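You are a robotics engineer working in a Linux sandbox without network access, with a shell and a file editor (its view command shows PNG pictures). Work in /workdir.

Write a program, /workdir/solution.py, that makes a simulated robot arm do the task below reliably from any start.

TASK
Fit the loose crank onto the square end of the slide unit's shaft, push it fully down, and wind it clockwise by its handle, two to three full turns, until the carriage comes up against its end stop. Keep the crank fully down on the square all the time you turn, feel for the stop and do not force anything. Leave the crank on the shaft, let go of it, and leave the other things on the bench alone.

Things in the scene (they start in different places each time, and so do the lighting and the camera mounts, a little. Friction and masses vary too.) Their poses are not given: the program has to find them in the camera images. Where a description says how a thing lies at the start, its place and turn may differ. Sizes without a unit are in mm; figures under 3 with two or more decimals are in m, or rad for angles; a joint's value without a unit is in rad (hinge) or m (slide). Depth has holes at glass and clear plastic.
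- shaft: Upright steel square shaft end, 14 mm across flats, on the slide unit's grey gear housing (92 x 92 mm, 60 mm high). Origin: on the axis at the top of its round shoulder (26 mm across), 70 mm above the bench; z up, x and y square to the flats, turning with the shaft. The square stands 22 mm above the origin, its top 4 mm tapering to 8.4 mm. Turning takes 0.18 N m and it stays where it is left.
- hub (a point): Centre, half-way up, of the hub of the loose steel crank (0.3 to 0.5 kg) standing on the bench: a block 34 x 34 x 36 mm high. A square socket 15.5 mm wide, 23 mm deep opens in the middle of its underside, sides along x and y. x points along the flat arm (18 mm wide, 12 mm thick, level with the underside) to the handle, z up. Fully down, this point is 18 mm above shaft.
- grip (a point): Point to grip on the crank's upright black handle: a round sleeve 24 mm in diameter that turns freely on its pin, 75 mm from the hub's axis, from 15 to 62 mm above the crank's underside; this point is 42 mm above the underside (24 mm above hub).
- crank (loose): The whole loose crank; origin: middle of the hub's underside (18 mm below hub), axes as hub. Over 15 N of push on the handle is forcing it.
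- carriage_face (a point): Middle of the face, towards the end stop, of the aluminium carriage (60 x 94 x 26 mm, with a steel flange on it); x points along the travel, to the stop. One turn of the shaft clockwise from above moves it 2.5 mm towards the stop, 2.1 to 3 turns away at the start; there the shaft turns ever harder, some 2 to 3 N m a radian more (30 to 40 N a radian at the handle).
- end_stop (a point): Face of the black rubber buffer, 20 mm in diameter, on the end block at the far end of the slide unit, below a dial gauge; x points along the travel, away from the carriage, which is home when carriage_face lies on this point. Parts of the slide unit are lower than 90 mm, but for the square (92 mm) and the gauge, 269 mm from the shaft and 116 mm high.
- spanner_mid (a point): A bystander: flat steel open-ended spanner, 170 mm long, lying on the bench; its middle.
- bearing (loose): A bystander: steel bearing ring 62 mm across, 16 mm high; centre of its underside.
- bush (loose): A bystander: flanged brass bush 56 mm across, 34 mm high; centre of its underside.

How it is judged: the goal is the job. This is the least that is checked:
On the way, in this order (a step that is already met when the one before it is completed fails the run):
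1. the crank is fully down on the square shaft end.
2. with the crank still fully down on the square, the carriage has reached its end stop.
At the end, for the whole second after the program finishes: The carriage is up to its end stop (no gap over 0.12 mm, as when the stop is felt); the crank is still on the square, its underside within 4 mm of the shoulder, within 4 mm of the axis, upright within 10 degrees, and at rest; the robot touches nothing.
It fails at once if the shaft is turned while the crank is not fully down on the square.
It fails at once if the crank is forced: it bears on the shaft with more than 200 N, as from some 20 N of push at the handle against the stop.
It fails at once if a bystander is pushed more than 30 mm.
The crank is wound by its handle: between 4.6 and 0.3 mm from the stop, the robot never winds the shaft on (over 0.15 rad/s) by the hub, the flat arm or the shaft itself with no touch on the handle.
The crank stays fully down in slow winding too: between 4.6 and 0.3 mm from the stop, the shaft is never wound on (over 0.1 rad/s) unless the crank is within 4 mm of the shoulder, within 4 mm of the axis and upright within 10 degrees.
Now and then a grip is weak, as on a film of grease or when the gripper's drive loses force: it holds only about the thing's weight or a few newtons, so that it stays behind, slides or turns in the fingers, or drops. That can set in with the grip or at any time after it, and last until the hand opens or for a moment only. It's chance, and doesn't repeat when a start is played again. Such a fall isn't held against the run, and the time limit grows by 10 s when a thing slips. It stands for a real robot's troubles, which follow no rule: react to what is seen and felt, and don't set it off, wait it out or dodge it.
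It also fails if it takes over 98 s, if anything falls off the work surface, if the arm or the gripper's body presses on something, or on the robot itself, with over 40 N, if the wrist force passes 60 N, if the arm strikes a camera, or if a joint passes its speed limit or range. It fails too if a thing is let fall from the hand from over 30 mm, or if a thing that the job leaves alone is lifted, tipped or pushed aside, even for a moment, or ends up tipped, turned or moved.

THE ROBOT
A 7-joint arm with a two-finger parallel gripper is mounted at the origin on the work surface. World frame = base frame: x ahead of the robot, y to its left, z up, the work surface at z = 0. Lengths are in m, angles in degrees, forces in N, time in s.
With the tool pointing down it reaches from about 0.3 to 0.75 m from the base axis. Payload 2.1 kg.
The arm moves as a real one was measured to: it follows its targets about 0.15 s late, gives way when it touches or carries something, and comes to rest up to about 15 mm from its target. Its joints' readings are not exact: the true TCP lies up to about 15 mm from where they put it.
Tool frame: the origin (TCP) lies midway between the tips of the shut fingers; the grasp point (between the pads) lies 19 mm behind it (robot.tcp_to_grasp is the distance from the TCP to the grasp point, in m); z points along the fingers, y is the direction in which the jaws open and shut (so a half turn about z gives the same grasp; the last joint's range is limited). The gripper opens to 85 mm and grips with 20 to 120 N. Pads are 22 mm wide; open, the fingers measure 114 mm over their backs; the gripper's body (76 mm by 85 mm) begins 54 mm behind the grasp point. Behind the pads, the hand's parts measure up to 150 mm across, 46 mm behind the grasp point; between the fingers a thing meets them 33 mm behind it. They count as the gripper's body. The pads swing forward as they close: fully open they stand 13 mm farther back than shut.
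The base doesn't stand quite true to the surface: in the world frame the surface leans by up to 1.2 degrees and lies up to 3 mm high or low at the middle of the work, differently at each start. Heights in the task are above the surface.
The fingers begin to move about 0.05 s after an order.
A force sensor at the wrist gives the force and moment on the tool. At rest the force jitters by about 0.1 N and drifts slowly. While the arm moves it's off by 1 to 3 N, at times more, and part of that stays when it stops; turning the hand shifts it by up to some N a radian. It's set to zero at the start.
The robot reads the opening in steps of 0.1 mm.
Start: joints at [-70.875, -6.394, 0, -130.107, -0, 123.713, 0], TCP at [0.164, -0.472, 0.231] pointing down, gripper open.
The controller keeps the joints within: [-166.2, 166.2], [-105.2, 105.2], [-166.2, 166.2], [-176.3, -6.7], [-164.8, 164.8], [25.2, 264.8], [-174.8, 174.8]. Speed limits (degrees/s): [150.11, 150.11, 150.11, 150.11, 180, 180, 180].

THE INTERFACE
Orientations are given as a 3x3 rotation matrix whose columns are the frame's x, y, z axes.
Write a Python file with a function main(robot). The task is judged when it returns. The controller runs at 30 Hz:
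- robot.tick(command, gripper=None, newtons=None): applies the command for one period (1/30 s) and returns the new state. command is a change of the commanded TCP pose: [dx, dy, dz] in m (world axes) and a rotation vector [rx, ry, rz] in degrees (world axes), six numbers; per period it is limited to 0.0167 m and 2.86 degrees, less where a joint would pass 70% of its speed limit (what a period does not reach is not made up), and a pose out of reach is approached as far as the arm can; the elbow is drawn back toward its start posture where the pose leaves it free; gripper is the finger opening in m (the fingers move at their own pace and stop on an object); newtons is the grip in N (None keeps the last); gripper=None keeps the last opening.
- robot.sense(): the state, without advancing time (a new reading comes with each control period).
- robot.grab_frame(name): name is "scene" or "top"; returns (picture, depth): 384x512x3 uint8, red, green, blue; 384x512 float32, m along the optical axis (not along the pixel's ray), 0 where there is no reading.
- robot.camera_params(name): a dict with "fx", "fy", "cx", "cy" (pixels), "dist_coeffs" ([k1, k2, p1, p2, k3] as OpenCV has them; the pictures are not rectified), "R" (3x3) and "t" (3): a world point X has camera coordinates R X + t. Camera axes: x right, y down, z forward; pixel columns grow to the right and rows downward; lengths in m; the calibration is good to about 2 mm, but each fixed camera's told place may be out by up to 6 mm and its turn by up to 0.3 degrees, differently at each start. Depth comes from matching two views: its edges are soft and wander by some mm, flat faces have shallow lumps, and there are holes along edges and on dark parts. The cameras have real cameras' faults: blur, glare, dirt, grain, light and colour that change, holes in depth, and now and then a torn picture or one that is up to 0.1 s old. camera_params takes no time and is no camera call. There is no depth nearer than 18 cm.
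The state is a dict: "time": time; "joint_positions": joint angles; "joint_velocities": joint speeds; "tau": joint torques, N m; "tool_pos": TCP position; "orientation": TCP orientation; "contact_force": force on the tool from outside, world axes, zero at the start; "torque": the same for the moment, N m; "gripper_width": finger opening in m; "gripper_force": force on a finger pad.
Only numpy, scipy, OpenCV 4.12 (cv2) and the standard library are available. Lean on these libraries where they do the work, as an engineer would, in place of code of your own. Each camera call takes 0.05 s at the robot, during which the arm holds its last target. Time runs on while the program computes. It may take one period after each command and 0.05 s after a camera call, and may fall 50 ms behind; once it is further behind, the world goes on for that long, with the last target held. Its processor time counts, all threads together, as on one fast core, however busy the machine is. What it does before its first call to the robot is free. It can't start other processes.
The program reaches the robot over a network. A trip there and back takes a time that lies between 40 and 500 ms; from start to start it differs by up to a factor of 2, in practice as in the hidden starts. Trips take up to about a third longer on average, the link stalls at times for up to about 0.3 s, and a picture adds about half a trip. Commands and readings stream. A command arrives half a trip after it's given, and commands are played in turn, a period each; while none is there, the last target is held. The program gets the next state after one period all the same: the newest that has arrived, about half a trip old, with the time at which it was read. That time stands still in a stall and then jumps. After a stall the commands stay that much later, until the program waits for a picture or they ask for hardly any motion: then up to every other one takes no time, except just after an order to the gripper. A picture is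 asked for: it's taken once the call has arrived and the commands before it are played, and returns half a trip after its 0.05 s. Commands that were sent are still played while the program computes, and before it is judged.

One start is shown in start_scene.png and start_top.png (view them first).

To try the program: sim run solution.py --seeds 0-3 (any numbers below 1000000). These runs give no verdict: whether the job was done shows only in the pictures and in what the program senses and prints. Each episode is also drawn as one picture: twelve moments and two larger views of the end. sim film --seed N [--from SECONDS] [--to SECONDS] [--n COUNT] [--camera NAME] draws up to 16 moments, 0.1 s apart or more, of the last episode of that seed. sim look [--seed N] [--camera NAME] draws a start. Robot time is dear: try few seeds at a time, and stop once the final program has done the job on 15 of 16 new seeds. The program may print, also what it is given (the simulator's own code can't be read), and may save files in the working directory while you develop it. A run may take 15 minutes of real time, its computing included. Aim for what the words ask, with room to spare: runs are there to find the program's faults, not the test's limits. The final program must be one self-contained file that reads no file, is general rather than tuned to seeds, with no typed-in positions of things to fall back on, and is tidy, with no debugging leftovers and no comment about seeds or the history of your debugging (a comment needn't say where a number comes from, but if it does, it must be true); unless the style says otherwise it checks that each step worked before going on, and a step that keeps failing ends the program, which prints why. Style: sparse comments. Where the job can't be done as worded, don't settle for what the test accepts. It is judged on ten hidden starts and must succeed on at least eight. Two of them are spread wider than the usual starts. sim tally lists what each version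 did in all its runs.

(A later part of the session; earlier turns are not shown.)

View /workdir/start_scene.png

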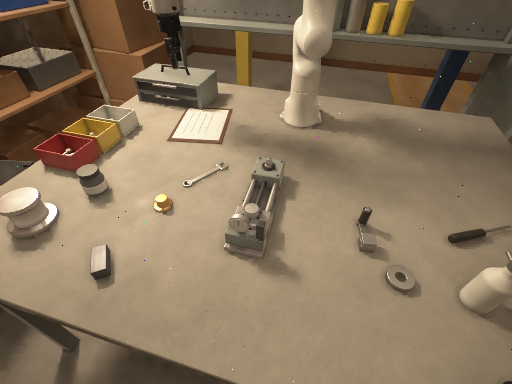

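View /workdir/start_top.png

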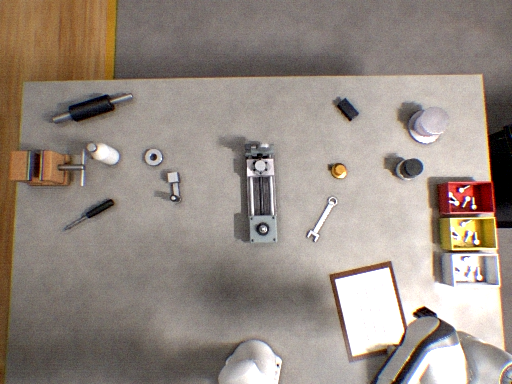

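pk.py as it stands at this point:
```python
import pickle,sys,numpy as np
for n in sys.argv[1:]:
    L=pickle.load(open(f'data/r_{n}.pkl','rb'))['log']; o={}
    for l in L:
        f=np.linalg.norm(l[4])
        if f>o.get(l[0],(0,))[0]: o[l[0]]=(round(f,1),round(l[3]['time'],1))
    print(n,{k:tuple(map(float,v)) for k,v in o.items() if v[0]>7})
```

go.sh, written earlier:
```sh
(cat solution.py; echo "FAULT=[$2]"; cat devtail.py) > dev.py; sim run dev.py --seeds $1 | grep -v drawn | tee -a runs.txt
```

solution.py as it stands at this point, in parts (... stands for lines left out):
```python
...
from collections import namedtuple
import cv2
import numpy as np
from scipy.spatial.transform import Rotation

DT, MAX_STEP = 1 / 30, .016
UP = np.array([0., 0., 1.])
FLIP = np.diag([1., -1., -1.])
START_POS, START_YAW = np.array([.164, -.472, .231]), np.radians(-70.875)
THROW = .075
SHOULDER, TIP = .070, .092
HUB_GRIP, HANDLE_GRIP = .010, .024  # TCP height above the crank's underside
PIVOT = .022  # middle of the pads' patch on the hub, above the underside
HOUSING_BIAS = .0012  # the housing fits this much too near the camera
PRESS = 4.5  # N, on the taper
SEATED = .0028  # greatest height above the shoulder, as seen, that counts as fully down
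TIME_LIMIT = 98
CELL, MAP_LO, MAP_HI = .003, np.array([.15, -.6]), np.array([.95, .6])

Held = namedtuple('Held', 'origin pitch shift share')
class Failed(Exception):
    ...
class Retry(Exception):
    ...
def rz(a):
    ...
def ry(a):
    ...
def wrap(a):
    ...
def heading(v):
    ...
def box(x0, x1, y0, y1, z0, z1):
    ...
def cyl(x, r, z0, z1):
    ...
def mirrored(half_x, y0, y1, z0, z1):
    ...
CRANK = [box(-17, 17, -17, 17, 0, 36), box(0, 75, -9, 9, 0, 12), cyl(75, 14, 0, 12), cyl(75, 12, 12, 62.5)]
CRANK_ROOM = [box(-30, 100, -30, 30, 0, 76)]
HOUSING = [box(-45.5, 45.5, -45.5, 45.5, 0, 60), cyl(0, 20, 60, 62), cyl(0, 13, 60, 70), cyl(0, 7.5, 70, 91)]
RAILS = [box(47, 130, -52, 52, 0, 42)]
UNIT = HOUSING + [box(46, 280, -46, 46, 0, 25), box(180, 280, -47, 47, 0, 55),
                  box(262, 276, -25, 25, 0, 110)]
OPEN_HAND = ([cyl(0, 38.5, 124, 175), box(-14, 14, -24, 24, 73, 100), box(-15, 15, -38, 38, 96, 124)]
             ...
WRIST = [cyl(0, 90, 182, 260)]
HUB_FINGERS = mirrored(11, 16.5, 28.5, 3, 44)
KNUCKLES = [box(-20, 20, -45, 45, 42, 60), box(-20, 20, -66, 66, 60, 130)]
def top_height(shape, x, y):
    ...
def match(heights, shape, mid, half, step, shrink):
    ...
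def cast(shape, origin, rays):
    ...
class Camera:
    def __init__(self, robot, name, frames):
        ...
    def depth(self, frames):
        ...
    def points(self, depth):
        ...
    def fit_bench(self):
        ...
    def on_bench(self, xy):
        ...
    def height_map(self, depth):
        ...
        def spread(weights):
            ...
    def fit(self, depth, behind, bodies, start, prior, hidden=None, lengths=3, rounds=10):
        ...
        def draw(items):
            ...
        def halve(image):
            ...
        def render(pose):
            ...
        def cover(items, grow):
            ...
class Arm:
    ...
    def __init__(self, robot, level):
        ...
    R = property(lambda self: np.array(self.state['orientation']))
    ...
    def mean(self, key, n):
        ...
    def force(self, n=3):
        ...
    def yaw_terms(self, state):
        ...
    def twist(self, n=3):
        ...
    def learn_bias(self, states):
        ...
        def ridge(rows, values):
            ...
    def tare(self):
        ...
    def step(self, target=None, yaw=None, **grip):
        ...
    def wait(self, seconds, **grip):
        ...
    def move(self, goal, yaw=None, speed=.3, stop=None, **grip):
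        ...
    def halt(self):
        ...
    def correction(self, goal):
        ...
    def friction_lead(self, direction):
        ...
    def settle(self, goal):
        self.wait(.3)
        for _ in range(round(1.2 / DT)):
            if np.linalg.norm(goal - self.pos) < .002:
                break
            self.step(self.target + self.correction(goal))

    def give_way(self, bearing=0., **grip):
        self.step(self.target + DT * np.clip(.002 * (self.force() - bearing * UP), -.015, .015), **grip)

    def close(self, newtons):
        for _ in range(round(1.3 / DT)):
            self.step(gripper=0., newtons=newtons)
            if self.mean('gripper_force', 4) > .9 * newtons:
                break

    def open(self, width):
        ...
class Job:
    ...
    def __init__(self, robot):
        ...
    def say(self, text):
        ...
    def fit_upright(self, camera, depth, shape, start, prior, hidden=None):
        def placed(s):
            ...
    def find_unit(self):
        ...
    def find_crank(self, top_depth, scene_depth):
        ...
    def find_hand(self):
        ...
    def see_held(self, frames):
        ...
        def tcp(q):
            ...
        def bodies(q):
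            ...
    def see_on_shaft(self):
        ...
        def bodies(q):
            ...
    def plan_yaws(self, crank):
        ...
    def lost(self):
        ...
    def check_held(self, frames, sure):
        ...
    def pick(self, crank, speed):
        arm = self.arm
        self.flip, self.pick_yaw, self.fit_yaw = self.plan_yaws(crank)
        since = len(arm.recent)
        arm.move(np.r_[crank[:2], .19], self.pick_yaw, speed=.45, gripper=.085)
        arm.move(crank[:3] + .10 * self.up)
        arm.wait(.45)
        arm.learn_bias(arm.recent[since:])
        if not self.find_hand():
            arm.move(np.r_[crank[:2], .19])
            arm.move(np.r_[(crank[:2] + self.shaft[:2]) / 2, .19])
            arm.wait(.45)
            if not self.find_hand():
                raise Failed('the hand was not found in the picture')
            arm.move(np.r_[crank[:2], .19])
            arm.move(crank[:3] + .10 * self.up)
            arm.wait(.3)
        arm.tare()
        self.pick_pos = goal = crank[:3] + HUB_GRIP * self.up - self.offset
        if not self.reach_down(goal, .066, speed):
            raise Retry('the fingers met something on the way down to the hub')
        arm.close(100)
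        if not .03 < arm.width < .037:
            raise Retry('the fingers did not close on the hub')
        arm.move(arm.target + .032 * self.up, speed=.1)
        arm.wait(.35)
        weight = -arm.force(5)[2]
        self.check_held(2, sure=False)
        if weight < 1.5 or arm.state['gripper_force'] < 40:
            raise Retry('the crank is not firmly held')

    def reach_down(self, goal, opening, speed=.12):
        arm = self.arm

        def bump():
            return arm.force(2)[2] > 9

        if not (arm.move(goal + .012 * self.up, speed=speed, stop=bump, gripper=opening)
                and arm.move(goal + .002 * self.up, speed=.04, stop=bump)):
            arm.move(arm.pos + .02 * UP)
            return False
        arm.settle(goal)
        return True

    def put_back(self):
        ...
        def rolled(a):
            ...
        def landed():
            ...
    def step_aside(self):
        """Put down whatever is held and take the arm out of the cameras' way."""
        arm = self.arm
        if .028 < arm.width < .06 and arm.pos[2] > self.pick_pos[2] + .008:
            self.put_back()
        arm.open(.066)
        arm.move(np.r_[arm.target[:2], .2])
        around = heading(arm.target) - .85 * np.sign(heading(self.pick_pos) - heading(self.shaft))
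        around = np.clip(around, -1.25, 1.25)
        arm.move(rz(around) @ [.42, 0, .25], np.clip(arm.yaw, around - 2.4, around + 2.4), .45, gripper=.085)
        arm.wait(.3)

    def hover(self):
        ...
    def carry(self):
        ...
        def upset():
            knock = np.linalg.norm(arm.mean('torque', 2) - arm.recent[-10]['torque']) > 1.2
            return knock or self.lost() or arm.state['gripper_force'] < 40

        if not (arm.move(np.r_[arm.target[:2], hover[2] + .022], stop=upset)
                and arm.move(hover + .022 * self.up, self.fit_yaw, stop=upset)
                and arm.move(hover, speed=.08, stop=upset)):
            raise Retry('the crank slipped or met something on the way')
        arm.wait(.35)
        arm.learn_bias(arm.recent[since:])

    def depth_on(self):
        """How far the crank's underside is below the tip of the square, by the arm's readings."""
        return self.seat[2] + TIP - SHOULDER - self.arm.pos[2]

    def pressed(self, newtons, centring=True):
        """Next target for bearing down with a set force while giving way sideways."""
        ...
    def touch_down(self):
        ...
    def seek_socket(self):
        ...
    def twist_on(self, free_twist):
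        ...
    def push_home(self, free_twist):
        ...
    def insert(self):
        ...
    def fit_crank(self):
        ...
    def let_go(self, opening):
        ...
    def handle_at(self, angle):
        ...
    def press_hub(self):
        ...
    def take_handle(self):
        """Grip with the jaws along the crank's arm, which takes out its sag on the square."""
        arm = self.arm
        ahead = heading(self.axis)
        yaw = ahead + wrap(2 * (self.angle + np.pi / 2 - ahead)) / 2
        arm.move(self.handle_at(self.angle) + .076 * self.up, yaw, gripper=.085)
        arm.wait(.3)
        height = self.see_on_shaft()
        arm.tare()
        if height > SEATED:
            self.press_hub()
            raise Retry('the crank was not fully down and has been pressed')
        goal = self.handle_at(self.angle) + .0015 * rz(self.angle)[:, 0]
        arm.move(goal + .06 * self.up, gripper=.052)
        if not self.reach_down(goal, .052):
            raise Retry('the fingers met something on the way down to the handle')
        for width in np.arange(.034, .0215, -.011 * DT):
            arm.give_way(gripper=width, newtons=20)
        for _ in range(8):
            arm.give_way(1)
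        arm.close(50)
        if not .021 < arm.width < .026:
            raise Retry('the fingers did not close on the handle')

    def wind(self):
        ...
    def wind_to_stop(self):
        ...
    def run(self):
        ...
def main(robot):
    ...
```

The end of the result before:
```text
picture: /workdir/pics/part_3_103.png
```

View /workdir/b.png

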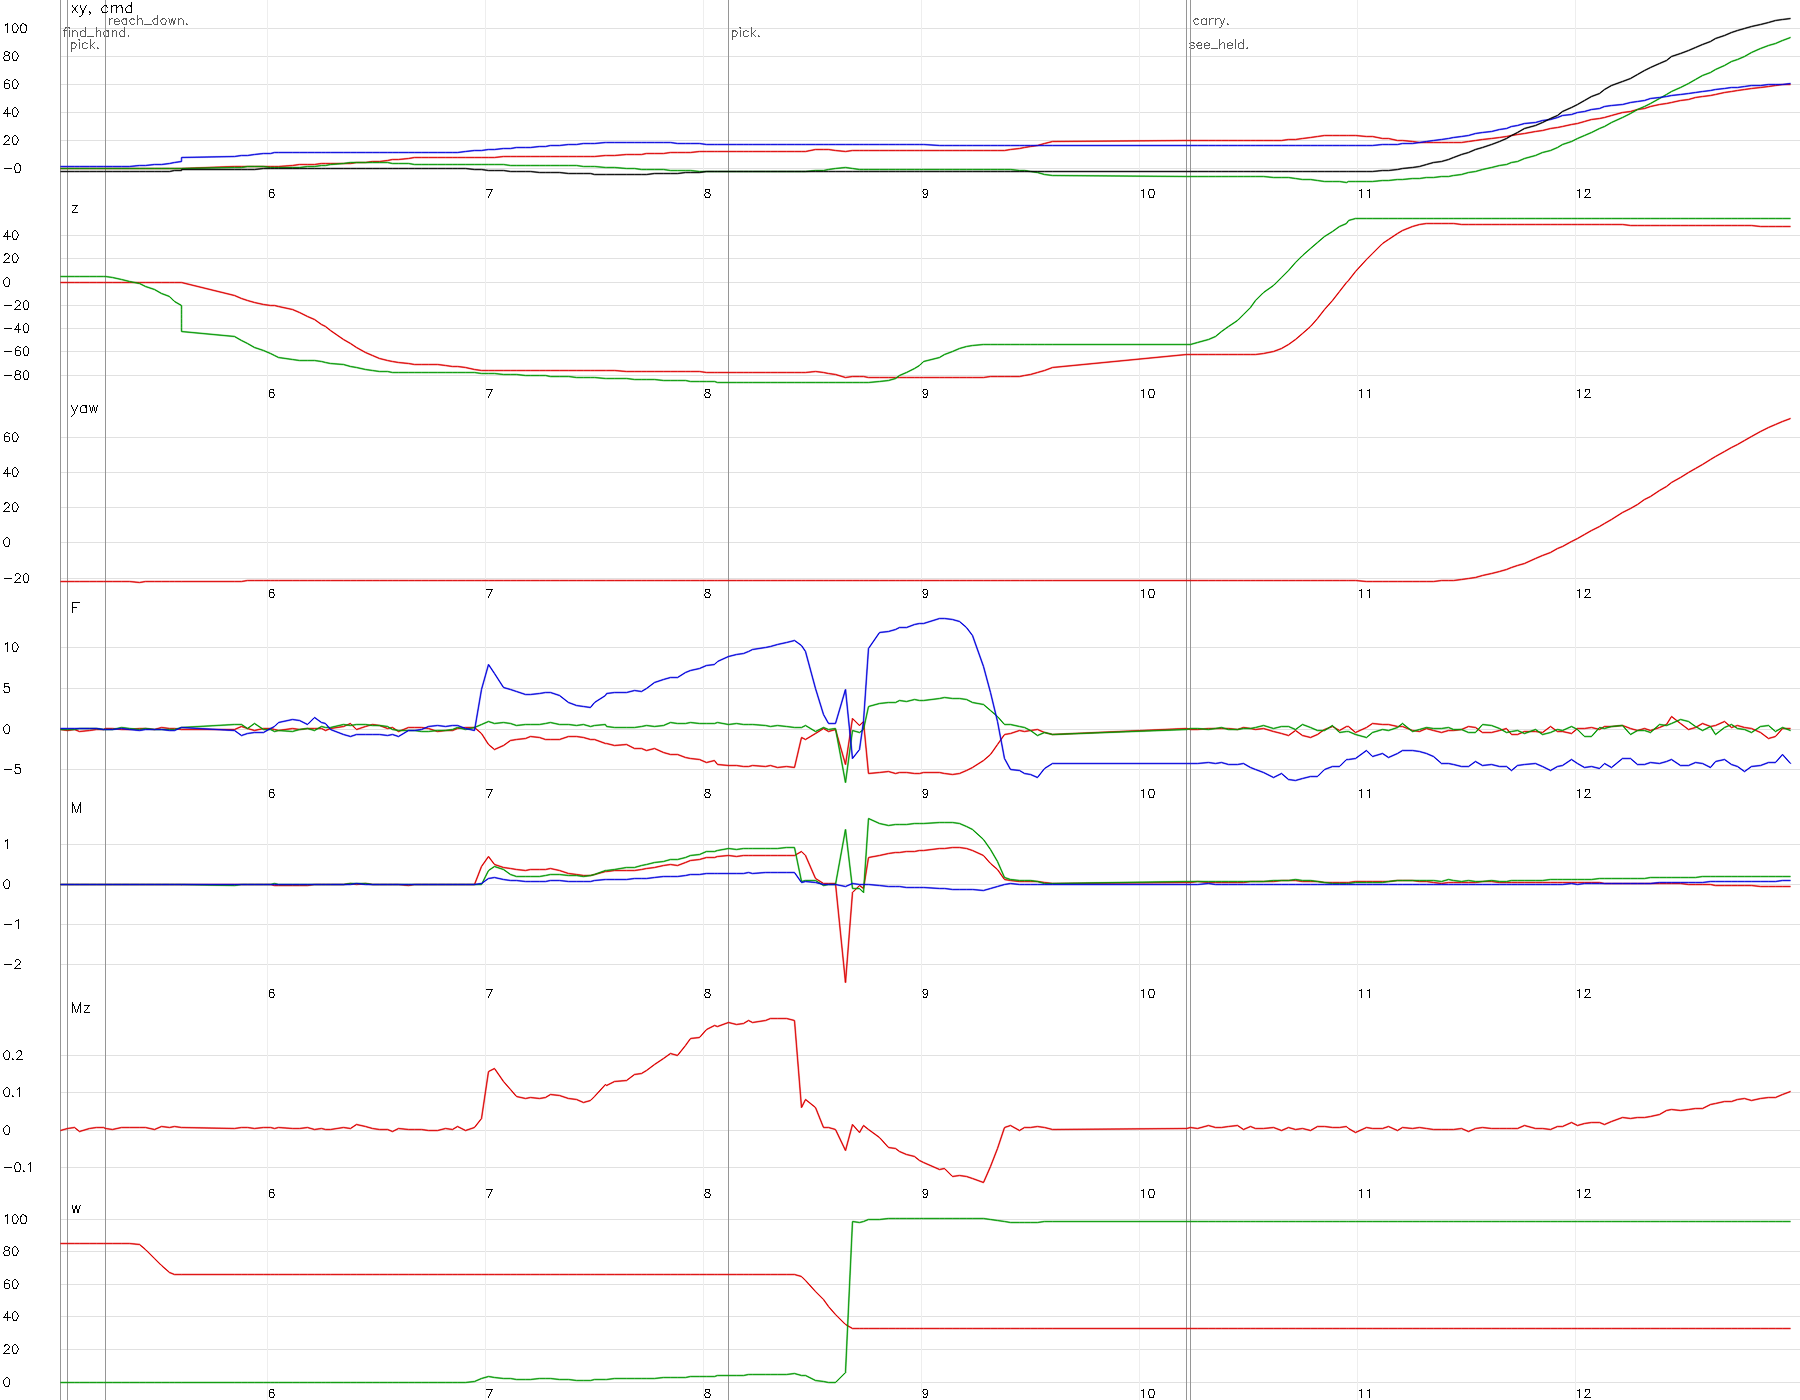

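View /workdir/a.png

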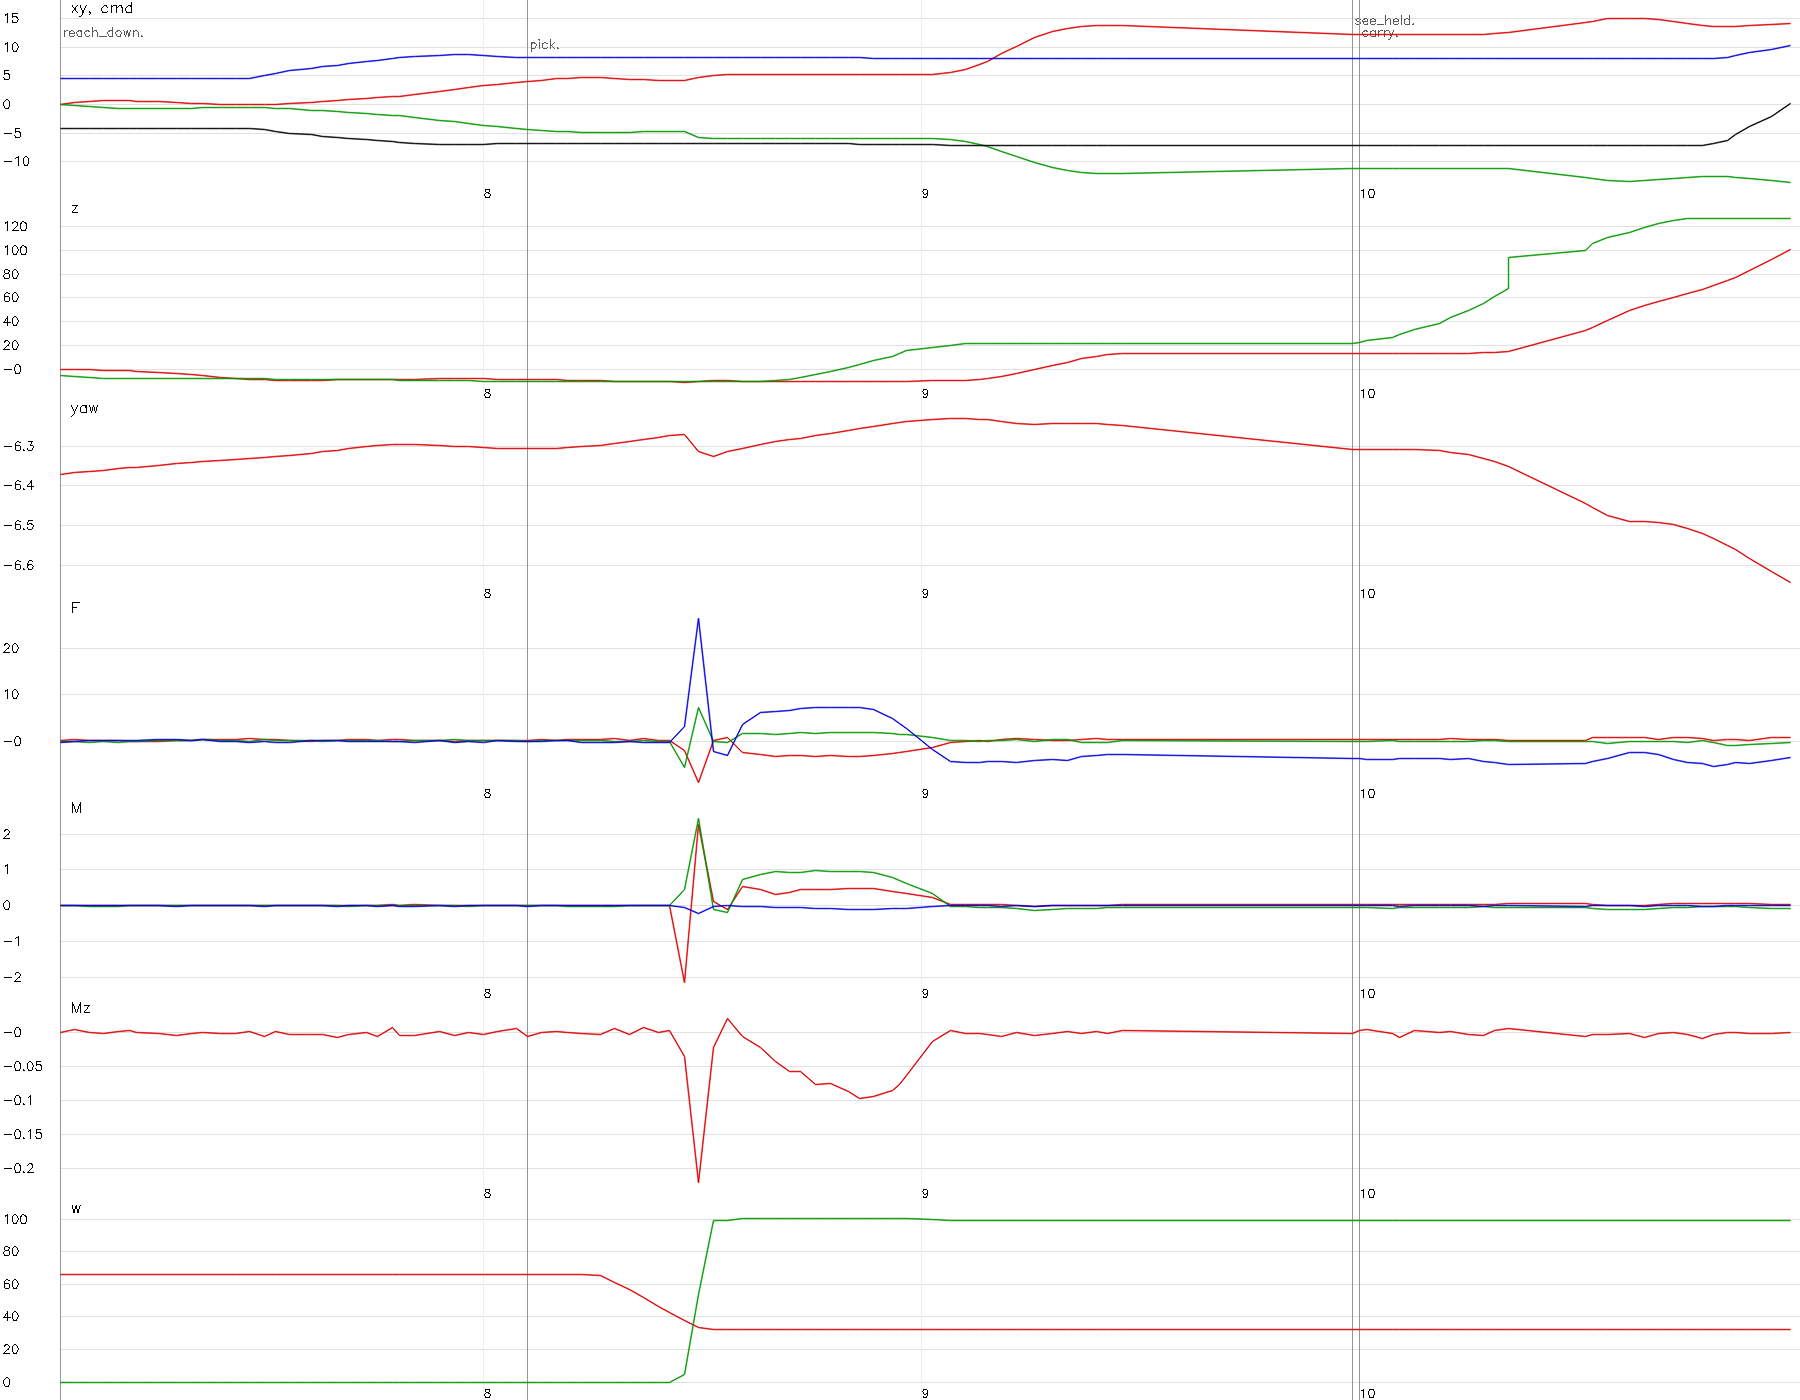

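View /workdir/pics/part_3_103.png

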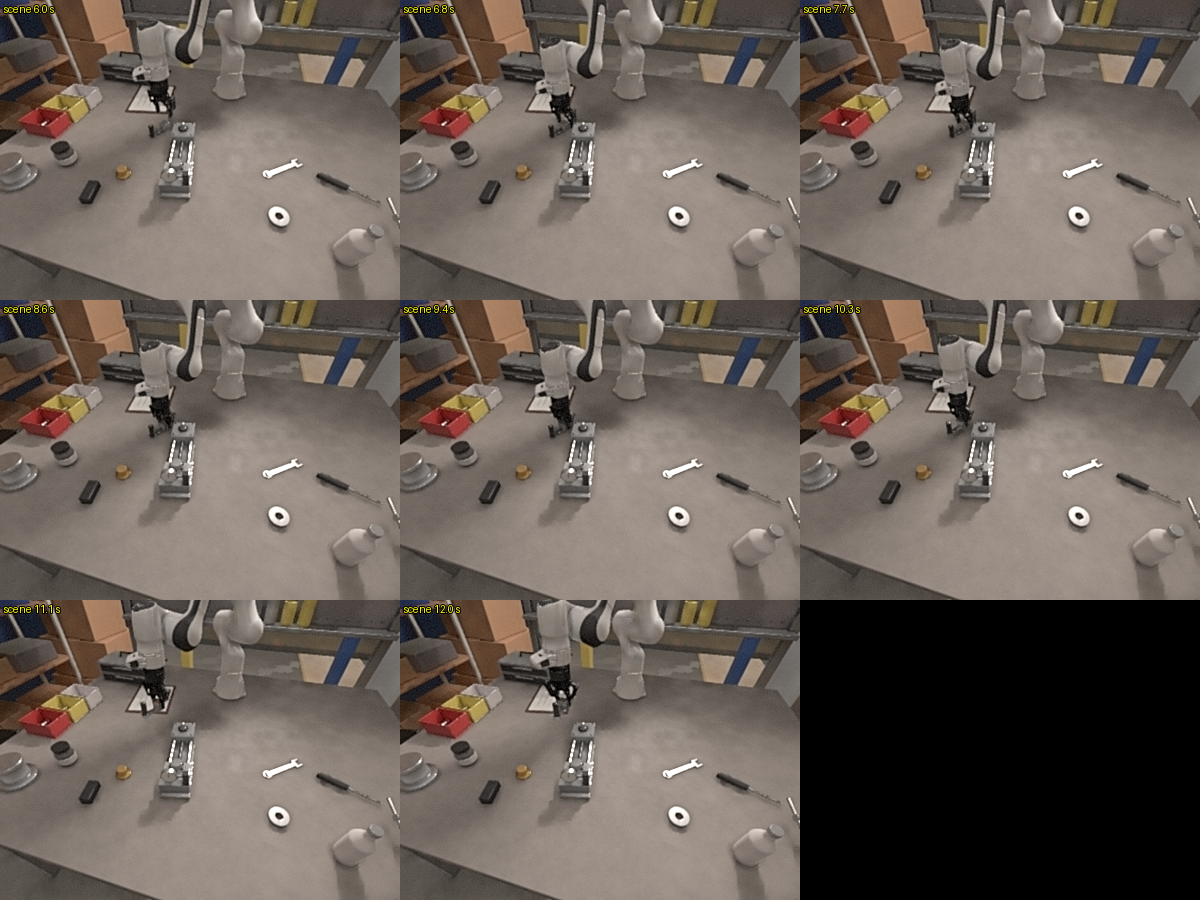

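```bash
cd /workdir; python3 - <<'E'
s=open('source.py').read()
def rep(a,b):
    global s
    assert s.count(a)==1,(s.count(a),a); s=s.replace(a,b)
def between(a,b,new):
    global s
    i=s.index(a); j=s.index(b,i); s=s[:i]+new+s[j:]
rep("HUB_GRIP, HANDLE_GRIP = .010, .024","HUB_GRIP, HANDLE_GRIP = .018, .024")
rep("PIVOT = .022 ","PIVOT = .027 ")
rep("self.reach_down(goal, .066, speed)","self.reach_down(goal, .06, speed)")
rep("        arm.open(.066)\n","        arm.open(.06)\n")
rep("if .028 < arm.width < .06 and","if .028 < arm.width < .05 and")
rep("""            if np.linalg.norm(goal - self.pos) < .002:
""","""            if np.linalg.norm(goal - self.pos) < .002 or self.force()[2] > 4:
""")
rep("""    def close(self, newtons):
""","""    def close(self, size, newtons, pace):
        \"\"\"Close softly over the last millimetres, giving way to the thing, and then tighten.\"\"\"
        for width in np.arange(size + .01, size - .0025, -pace * DT):
            self.give_way(gripper=width, newtons=20)
        for _ in range(8):
            self.give_way(1)
""")
between("        for width in np.arange(.034","        self.say(f'handle","        arm.close(.024, 50, pace=.011)\n")
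rep("arm.close(100)","arm.close(.034, 100, pace=.025)")
between("        arm.wait(.35)\n        weight","    def reach_down",'''        arm.wait(.35)
        self.check_held(2, sure=False)
        arm.wait(.17)
        self.say(f'weight {-arm.force(5)[2]:.2f} lift {(arm.pos - goal)[2] * 1e3:.0f}')  #D
        if arm.state['gripper_force'] < 40:
            raise Retry('the fingers have lost their force')
        if arm.force(5)[2] > -1.5:
            raise Retry("the crank's weight is not felt")

''')
open('source.py','w').write(s)
E
grep -v '#D$' source.py > solution.py; python3 -m pyflakes solution.py; sh go.sh 103,106 | tee o.txt; python3 pk.py $(grep saved o.txt | awk '{print $2}')
```

```text
seed 103: ran (65.45 s, 0.29 s of it while the program computed)
  peaks (forces smoothed over 0.04 s; joint_speed as a share of its limit): {'wrist_N': 13.57, 'joint_speed': 0.47}
  printed:
      1.6 s  unit [ 0.442 -0.128 -0.009  0.206] 0.15 0.98
      1.6 s  crank [ 0.3967 -0.2208 -0.0075  5.8763] 0.11 0.96
      5.0 s  hand [-0.0096 -0.0024 -0.0057] 0.89
      8.7 s  grip 0.0322 99 [ 0.0033 -0.0019 -0.0011] [-0.6  1.5  2.8]
     10.2 s  held [ -43.3 -116.2  -47.3] pitch -0.3 shift [-1.6 -3.5] [0.96]
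     10.4 s  weight 4.12 lift 22
     14.8 s  held [-6.7 -2.7 36.9] pitch -1.0 shift [-0.9  4.9] [0.97]
     17.2 s  touch depth 2.5 err [-0.8  0.6 -0. ]
     17.7 s  pressed depth 3.6 F [-0.1 -0.4  3.7]
     17.7 s  urge -0.019
     19.8 s  drop at -10.9 resist [-0.041 -0.025  0.001]
     21.0 s  seated [ 1.3 -0.4  1.3] F [-2.   0.7  7.9]
     21.9 s  held [ 1.   0.9 -0. ] pitch -2.3 shift [-1.6 -2.6] [0.98]
     21.9 s  the crank is on the square
     26.2 s  free [-0.7  1.1 -0.3] turn -2.4 pitch 0.3 [0.97]
     30.3 s  handle 0.0229 49 [-0.0001 -0.0006  0.0003] [-0.4  0.1  1.7]
     60.5 s  felt at 2.98, drag 2.8
     61.2 s  the stop is felt after 2.98 turns, with 7.0 N on the handle
     64.0 s  free [-0.   0.5 -0. ] turn 5.6 pitch 0.4 [0.98]
     64.0 s  done: the carriage is at its stop and the crank is seen fully down on the shaft
    saved 27851
seed 106: ran (66.09 s, 0.34 s of it while the program computed)
  peaks (forces smoothed over 0.04 s; joint_speed as a share of its limit): {'wrist_N': 11.76, 'joint_speed': 0.52}
  printed:
      1.8 s  unit [ 0.484  0.03   0.002 -0.023] 0.12 0.99
      1.8 s  crank [ 0.4698 -0.2528 -0.003   3.0411] 0.14 0.96
      5.5 s  hand [-0.0075 -0.0006  0.0002] 0.85
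      9.1 s  grip 0.0320 100 [ 0.0001 -0.0027  0.0002] [-0.9 -0.5  2. ]
     10.6 s  held [  -4.9 -288.9  -48.5] pitch 2.6 shift [-1.6 -2. ] [0.99]
     10.8 s  weight 3.85 lift 25
     15.4 s  held [-7.8 -5.2 34.2] pitch 1.4 shift [ 0.1 -3.7] [0.99]
     17.7 s  touch depth 3.4 err [-0.9  0.1 -0. ]
     18.2 s  pressed depth 3.9 F [-0.4  0.2  4.6]
     18.2 s  urge 0.007
     21.8 s  drop at 32.8 resist [-0.016  0.006  0.025]
     23.3 s  seated [-0.1  0.  -0.5] F [-2.3 -0.2  8.9]
     24.1 s  held [-0.1 -0.4  0. ] pitch 1.5 shift [-0.9 -3.7] [0.99]
     24.1 s  the crank is on the square
     28.5 s  free [-0.4 -0.7 -0.1] turn 1.6 pitch 3.0 [0.99]
     32.7 s  handle 0.0231 48 [0.0011 0.0009 0.0013] [-1.4 -0.3  4.2]
     60.6 s  felt at 2.85, drag 2.7
     61.6 s  the stop is felt after 2.86 turns, with 5.2 N on the handle
     64.7 s  free [ 0.  -0.  -0.8] turn 4.0 pitch 0.4 [0.99]
     64.7 s  done: the carriage is at its stop and the crank is seen fully down on the shaft
    saved 15503
2 run
27851 {'pick.': (9.1, 8.6), 'push_home.push': (9.8, 20.7), 'see_held.push': (13.7, 21.9), 'let_go.letgo': (13.7, 22.0), 'wind.wind': (10.9, 60.8)}
15503 {'pick.': (17.2, 9.0), 'push_home.push': (9.8, 23.3), 'see_held.push': (13.5, 24.1), 'let_go.letgo': (13.6, 24.3), 'wind.wind': (11.8, 61.0)}
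```

```bash
cd /workdir; sed -i 's/if not .03 < arm.width < .037:/if not .028 < arm.width < .037:/' source.py; grep -v '#D$' source.py > solution.py; sim run solution.py --seeds 200-203 | grep -v drawn | tee final.txt; sim run solution.py --seeds 204-207 | grep -v drawn | tee -a final.txt
```

```text
seed 200: ran (66.81 s, 0.18 s of it while the program computed)
  peaks (forces smoothed over 0.04 s; joint_speed as a share of its limit): {'wrist_N': 10.31, 'joint_speed': 0.46}
  printed:
     25.8 s  the crank is on the square
     62.6 s  the stop is felt after 2.82 turns, with 7.3 N on the handle
     65.4 s  done: the carriage is at its stop and the crank is seen fully down on the shaft
seed 201: ran (69.0 s, 0.19 s of it while the program computed)
  peaks (forces smoothed over 0.04 s; joint_speed as a share of its limit): {'wrist_N': 9.65, 'joint_speed': 0.38}
  printed:
     25.4 s  the crank is on the square
     65.0 s  the stop is felt after 3.00 turns, with 8.5 N on the handle
     67.6 s  done: the carriage is at its stop and the crank is seen fully down on the shaft
seed 202: ran (61.58 s, 0.19 s of it while the program computed)
  peaks (forces smoothed over 0.04 s; joint_speed as a share of its limit): {'wrist_N': 13.74, 'joint_speed': 0.45}
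  printed:
     23.5 s  the crank is on the square
     57.3 s  the stop is felt after 2.66 turns, with 5.3 N on the handle
     60.2 s  done: the carriage is at its stop and the crank is seen fully down on the shaft
seed 203: ran (62.0 s, 0.17 s of it while the program computed)
  peaks (forces smoothed over 0.04 s; joint_speed as a share of its limit): {'wrist_N': 11.75, 'joint_speed': 0.38}
  printed:
     25.0 s  the crank is on the square
     57.9 s  the stop is felt after 2.61 turns, with 5.8 N on the handle
     60.6 s  done: the carriage is at its stop and the crank is seen fully down on the shaft
4 run
seed 204: ran (57.13 s, 0.21 s of it while the program computed)
  peaks (forces smoothed over 0.04 s; joint_speed as a share of its limit): {'wrist_N': 11.98, 'joint_speed': 0.52}
  printed:
     24.3 s  the crank is on the square
     52.9 s  the stop is felt after 2.37 turns, with 6.6 N on the handle
     55.7 s  done: the carriage is at its stop and the crank is seen fully down on the shaft
seed 205: ran (66.84 s, 0.2 s of it while the program computed)
  peaks (forces smoothed over 0.04 s; joint_speed as a share of its limit): {'wrist_N': 9.58, 'joint_speed': 0.53}
  printed:
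     23.6 s  the crank is on the square
     62.4 s  the stop is felt after 2.95 turns, with 6.1 N on the handle
     65.4 s  done: the carriage is at its stop and the crank is seen fully down on the shaft
seed 206: ran (62.89 s, 0.19 s of it while the program computed)
  peaks (forces smoothed over 0.04 s; joint_speed as a share of its limit): {'wrist_N': 10.65, 'joint_speed': 0.39}
  printed:
     26.4 s  the crank is on the square
     59.0 s  the stop is felt after 2.59 turns, with 5.7 N on the handle
     61.5 s  done: the carriage is at its stop and the crank is seen fully down on the shaft
seed 207: ran (85.08 s, 0.29 s of it while the program computed)
  peaks (forces smoothed over 0.04 s; joint_speed as a share of its limit): {'wrist_N': 9.84, 'joint_speed': 0.49}
  printed:
     12.1 s  the crank has left the fingers
     41.1 s  the crank is on the square
     80.7 s  the stop is felt after 2.93 turns, with 5.9 N on the handle
     83.7 s  done: the carriage is at its stop and the crank is seen fully down on the shaft
4 run
```

```bash
cd /workdir; sim run solution.py --seeds 208-211 | grep -v drawn | tee -a final.txt; sim run solution.py --seeds 212-215 | grep -v drawn | tee -a final.txt; sim film --seed 207 --from 8 --to 15 --n 8; sim tally | tail -8; ls -t pics | head -3
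```

```text
seed 208: ran (62.92 s, 0.26 s of it while the program computed)
  peaks (forces smoothed over 0.04 s; joint_speed as a share of its limit): {'wrist_N': 10.2, 'joint_speed': 0.43}
  printed:
     28.8 s  the crank is on the square
     58.8 s  the stop is felt after 2.46 turns, with 6.7 N on the handle
     61.5 s  done: the carriage is at its stop and the crank is seen fully down on the shaft
seed 209: ran (56.2 s, 0.25 s of it while the program computed)
  peaks (forces smoothed over 0.04 s; joint_speed as a share of its limit): {'wrist_N': 10.51, 'joint_speed': 0.38}
  printed:
     23.1 s  the crank is on the square
     52.2 s  the stop is felt after 2.42 turns, with 7.5 N on the handle
     54.8 s  done: the carriage is at its stop and the crank is seen fully down on the shaft
seed 210: ran (70.49 s, 0.2 s of it while the program computed)
  peaks (forces smoothed over 0.04 s; joint_speed as a share of its limit): {'wrist_N': 12.05, 'joint_speed': 0.38}
  printed:
     26.9 s  the crank is on the square
     66.3 s  the stop is felt after 2.91 turns, with 6.9 N on the handle
     69.1 s  done: the carriage is at its stop and the crank is seen fully down on the shaft
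seed 211: ran (52.55 s, 0.19 s of it while the program computed)
  peaks (forces smoothed over 0.04 s; joint_speed as a share of its limit): {'wrist_N': 11.44, 'joint_speed': 0.53}
  printed:
     22.9 s  the crank is on the square
     48.4 s  the stop is felt after 2.22 turns, with 7.6 N on the handle
     51.2 s  done: the carriage is at its stop and the crank is seen fully down on the shaft
4 run
seed 212: ran (79.94 s, 0.2 s of it while the program computed)
  peaks (forces smoothed over 0.04 s; joint_speed as a share of its limit): {'wrist_N': 14.1, 'joint_speed': 0.51}
  printed:
     15.9 s  the crank has moved in the fingers
     45.8 s  the crank is on the square
     75.7 s  the stop is felt after 2.39 turns, with 6.7 N on the handle
     78.5 s  done: the carriage is at its stop and the crank is seen fully down on the shaft
seed 213: ran (66.57 s, 0.19 s of it while the program computed)
  peaks (forces smoothed over 0.04 s; joint_speed as a share of its limit): {'wrist_N': 11.26, 'joint_speed': 0.45}
  printed:
     26.2 s  the crank is on the square
     62.3 s  the stop is felt after 2.77 turns, with 7.4 N on the handle
     65.2 s  done: the carriage is at its stop and the crank is seen fully down on the shaft
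seed 214: ran (50.84 s, 0.19 s of it while the program computed)
  peaks (forces smoothed over 0.04 s; joint_speed as a share of its limit): {'wrist_N': 12.07, 'joint_speed': 0.46}
  printed:
     20.6 s  the crank is on the square
     46.9 s  the stop is felt after 2.23 turns, with 5.1 N on the handle
     49.5 s  done: the carriage is at its stop and the crank is seen fully down on the shaft
seed 215: ran (61.3 s, 0.19 s of it while the program computed)
  peaks (forces smoothed over 0.04 s; joint_speed as a share of its limit): {'wrist_N': 12.37, 'joint_speed': 0.51}
  printed:
     20.4 s  the crank is on the square
     57.0 s  the stop is felt after 2.77 turns, with 7.0 N on the handle
     59.9 s  done: the carriage is at its stop and the crank is seen fully down on the shaft
4 run
picture: /workdir/pics/part_4_207.png
version 9, dev.py: 1 runs, on seeds 8; peak wrist force 11 N, highest fall 0 mm, largest shift of a thing to be left alone 0 mm
version 10, dev.py: 1 runs, on seeds 9; peak wrist force 11 N, highest fall 0 mm, largest shift of a thing to be left alone 0 mm
version 11, dev.py: 1 runs, on seeds 10; peak wrist force 9 N, highest fall 0 mm, largest shift of a thing to be left alone 0 mm
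version 12, dev.py: 1 runs, on seeds 11; peak wrist force 11 N, highest fall 0 mm, largest shift of a thing to be left alone 0 mm
version 13, solution.py: 8 runs, on seeds 100-107; peak wrist force 30 N, highest fall 0 mm, largest shift of a thing to be left alone 0 mm
version 14, dev.py: 2 runs, on seeds 103,106; peak wrist force 22 N, highest fall 0 mm, largest shift of a thing to be left alone 0 mm
version 15, dev.py: 2 runs, on seeds 103,106; peak wrist force 14 N, highest fall 0 mm, largest shift of a thing to be left alone 0 mm
version 16, solution.py as it stands: 16 runs, on seeds 200-215; peak wrist force 14 N, highest fall 0 mm, largest shift of a thing to be left alone 0 mm
part_4_207.png
film_54_215.png
film_54_214.png
```

```bash
cd /workdir; sim film --seed 212 --from 10 --to 25 --n 16; grep -n -i -E "seed|debug|#D|open\(['\"]|pickle" solution.py; wc -l solution.py; sim tally | head -9
```

View /workdir/pics/part_4_207.png

View /workdir/pics/part_5_212.png

View /workdir/pics/film_54_215.png

```text
picture: /workdir/pics/part_5_212.png
841 solution.py
versions 1-4: 12 runs
version 5, dev.py: 4 runs, on seeds 3-6; peak wrist force 12 N, highest fall 0 mm, largest shift of a thing to be left alone 0 mm
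version 6, dev.py: 4 runs, on seeds 3,6-8; peak wrist force 11 N, highest fall 0 mm, largest shift of a thing to be left alone 0 mm
version 7, dev.py: 1 runs, on seeds 7; peak wrist force 15 N, highest fall 52 mm, largest shift of a thing to be left alone 0 mm
version 8, dev.py: 1 runs, on seeds 8; peak wrist force 7 N, highest fall 0 mm, largest shift of a thing to be left alone 0 mm
version 9, dev.py: 1 runs, on seeds 8; peak wrist force 11 N, highest fall 0 mm, largest shift of a thing to be left alone 0 mm
version 10, dev.py: 1 runs, on seeds 9; peak wrist force 11 N, highest fall 0 mm, largest shift of a thing to be left alone 0 mm
version 11, dev.py: 1 runs, on seeds 10; peak wrist force 9 N, highest fall 0 mm, largest shift of a thing to be left alone 0 mm
version 12, dev.py: 1 runs, on seeds 11; peak wrist force 11 N, highest fall 0 mm, largest shift of a thing to be left alone 0 mm
```

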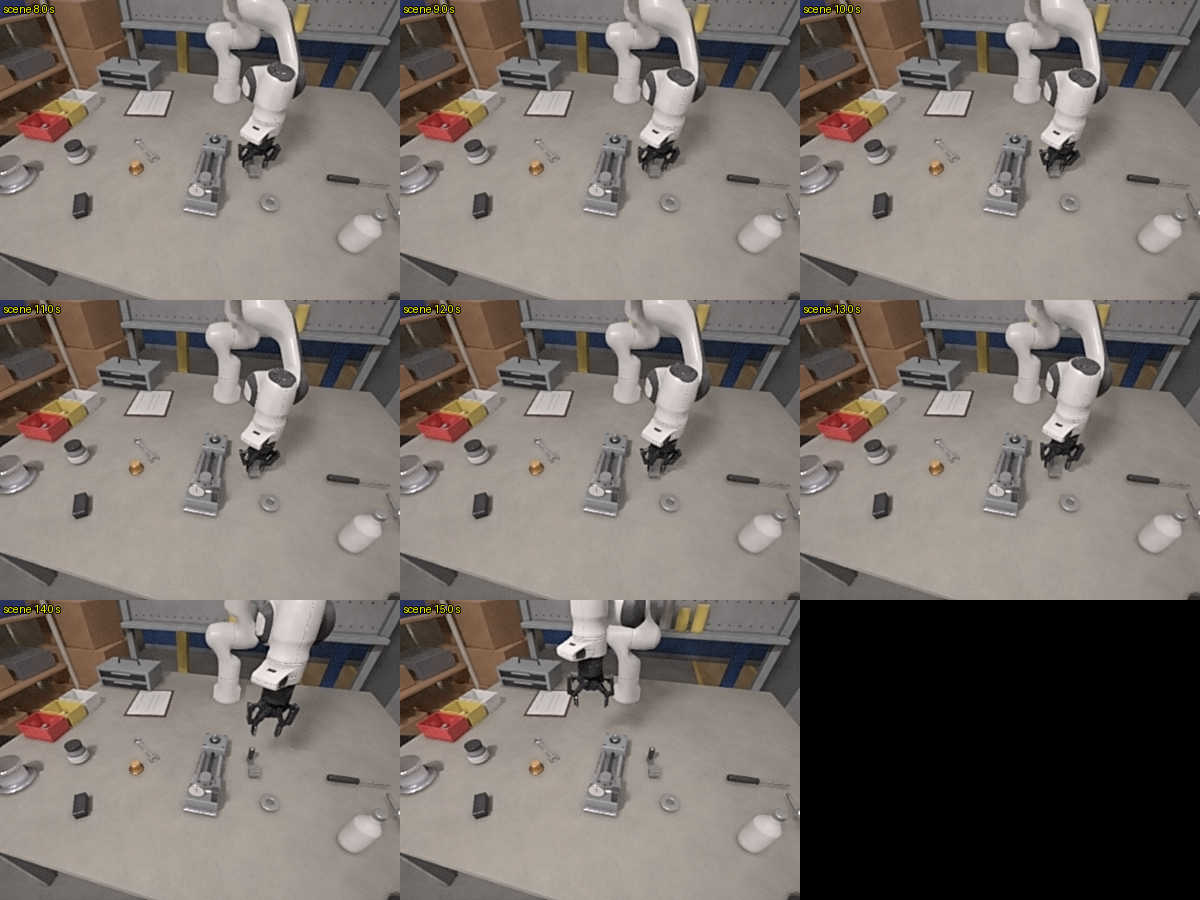

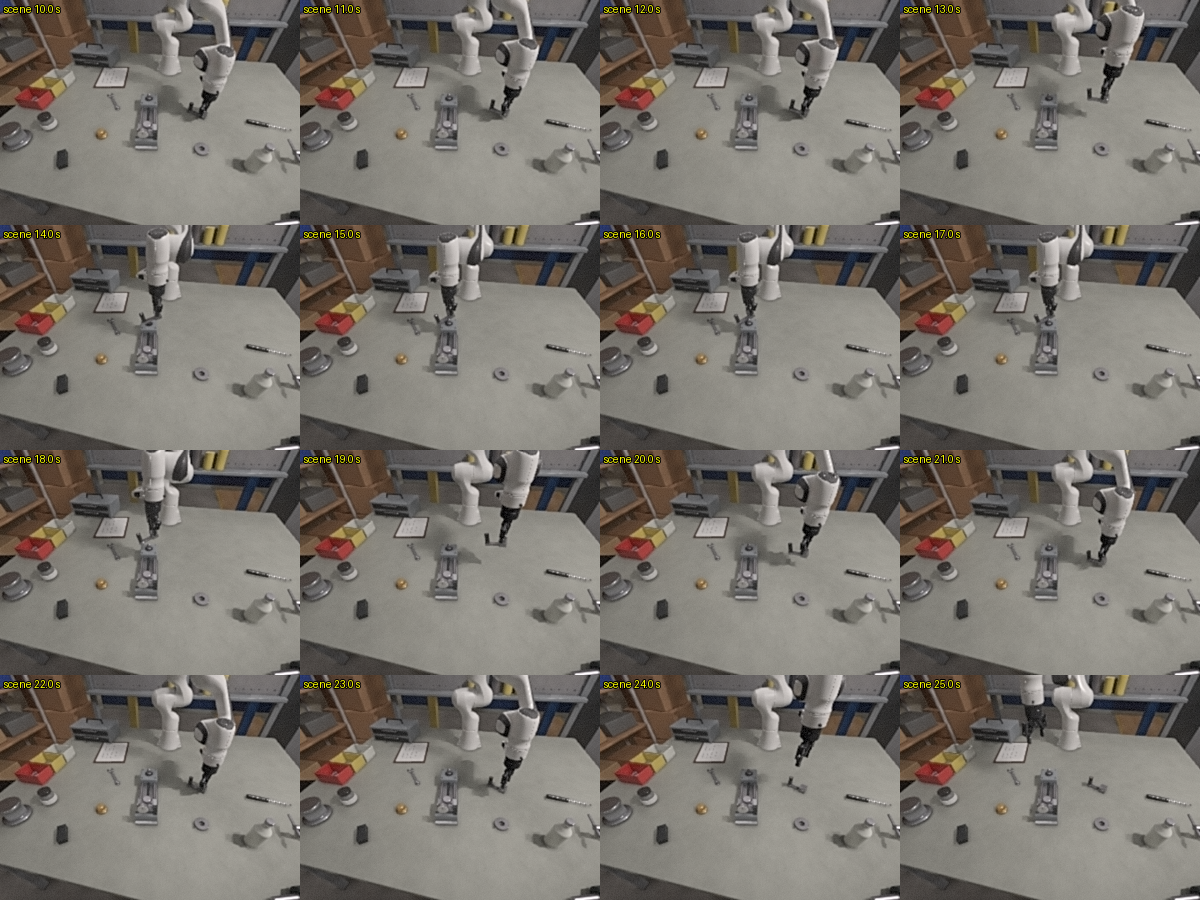

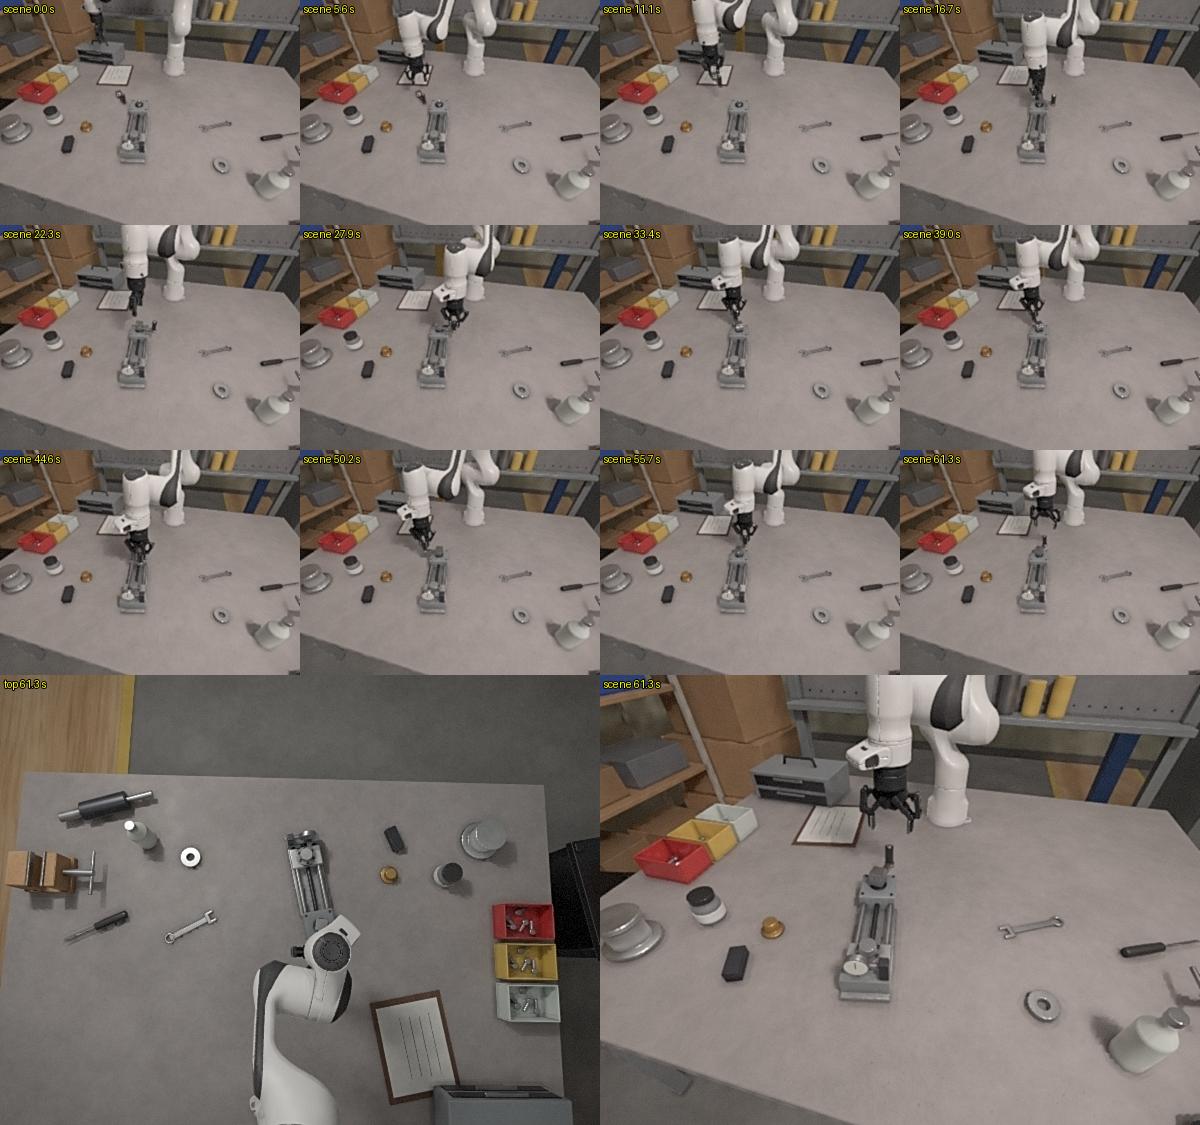

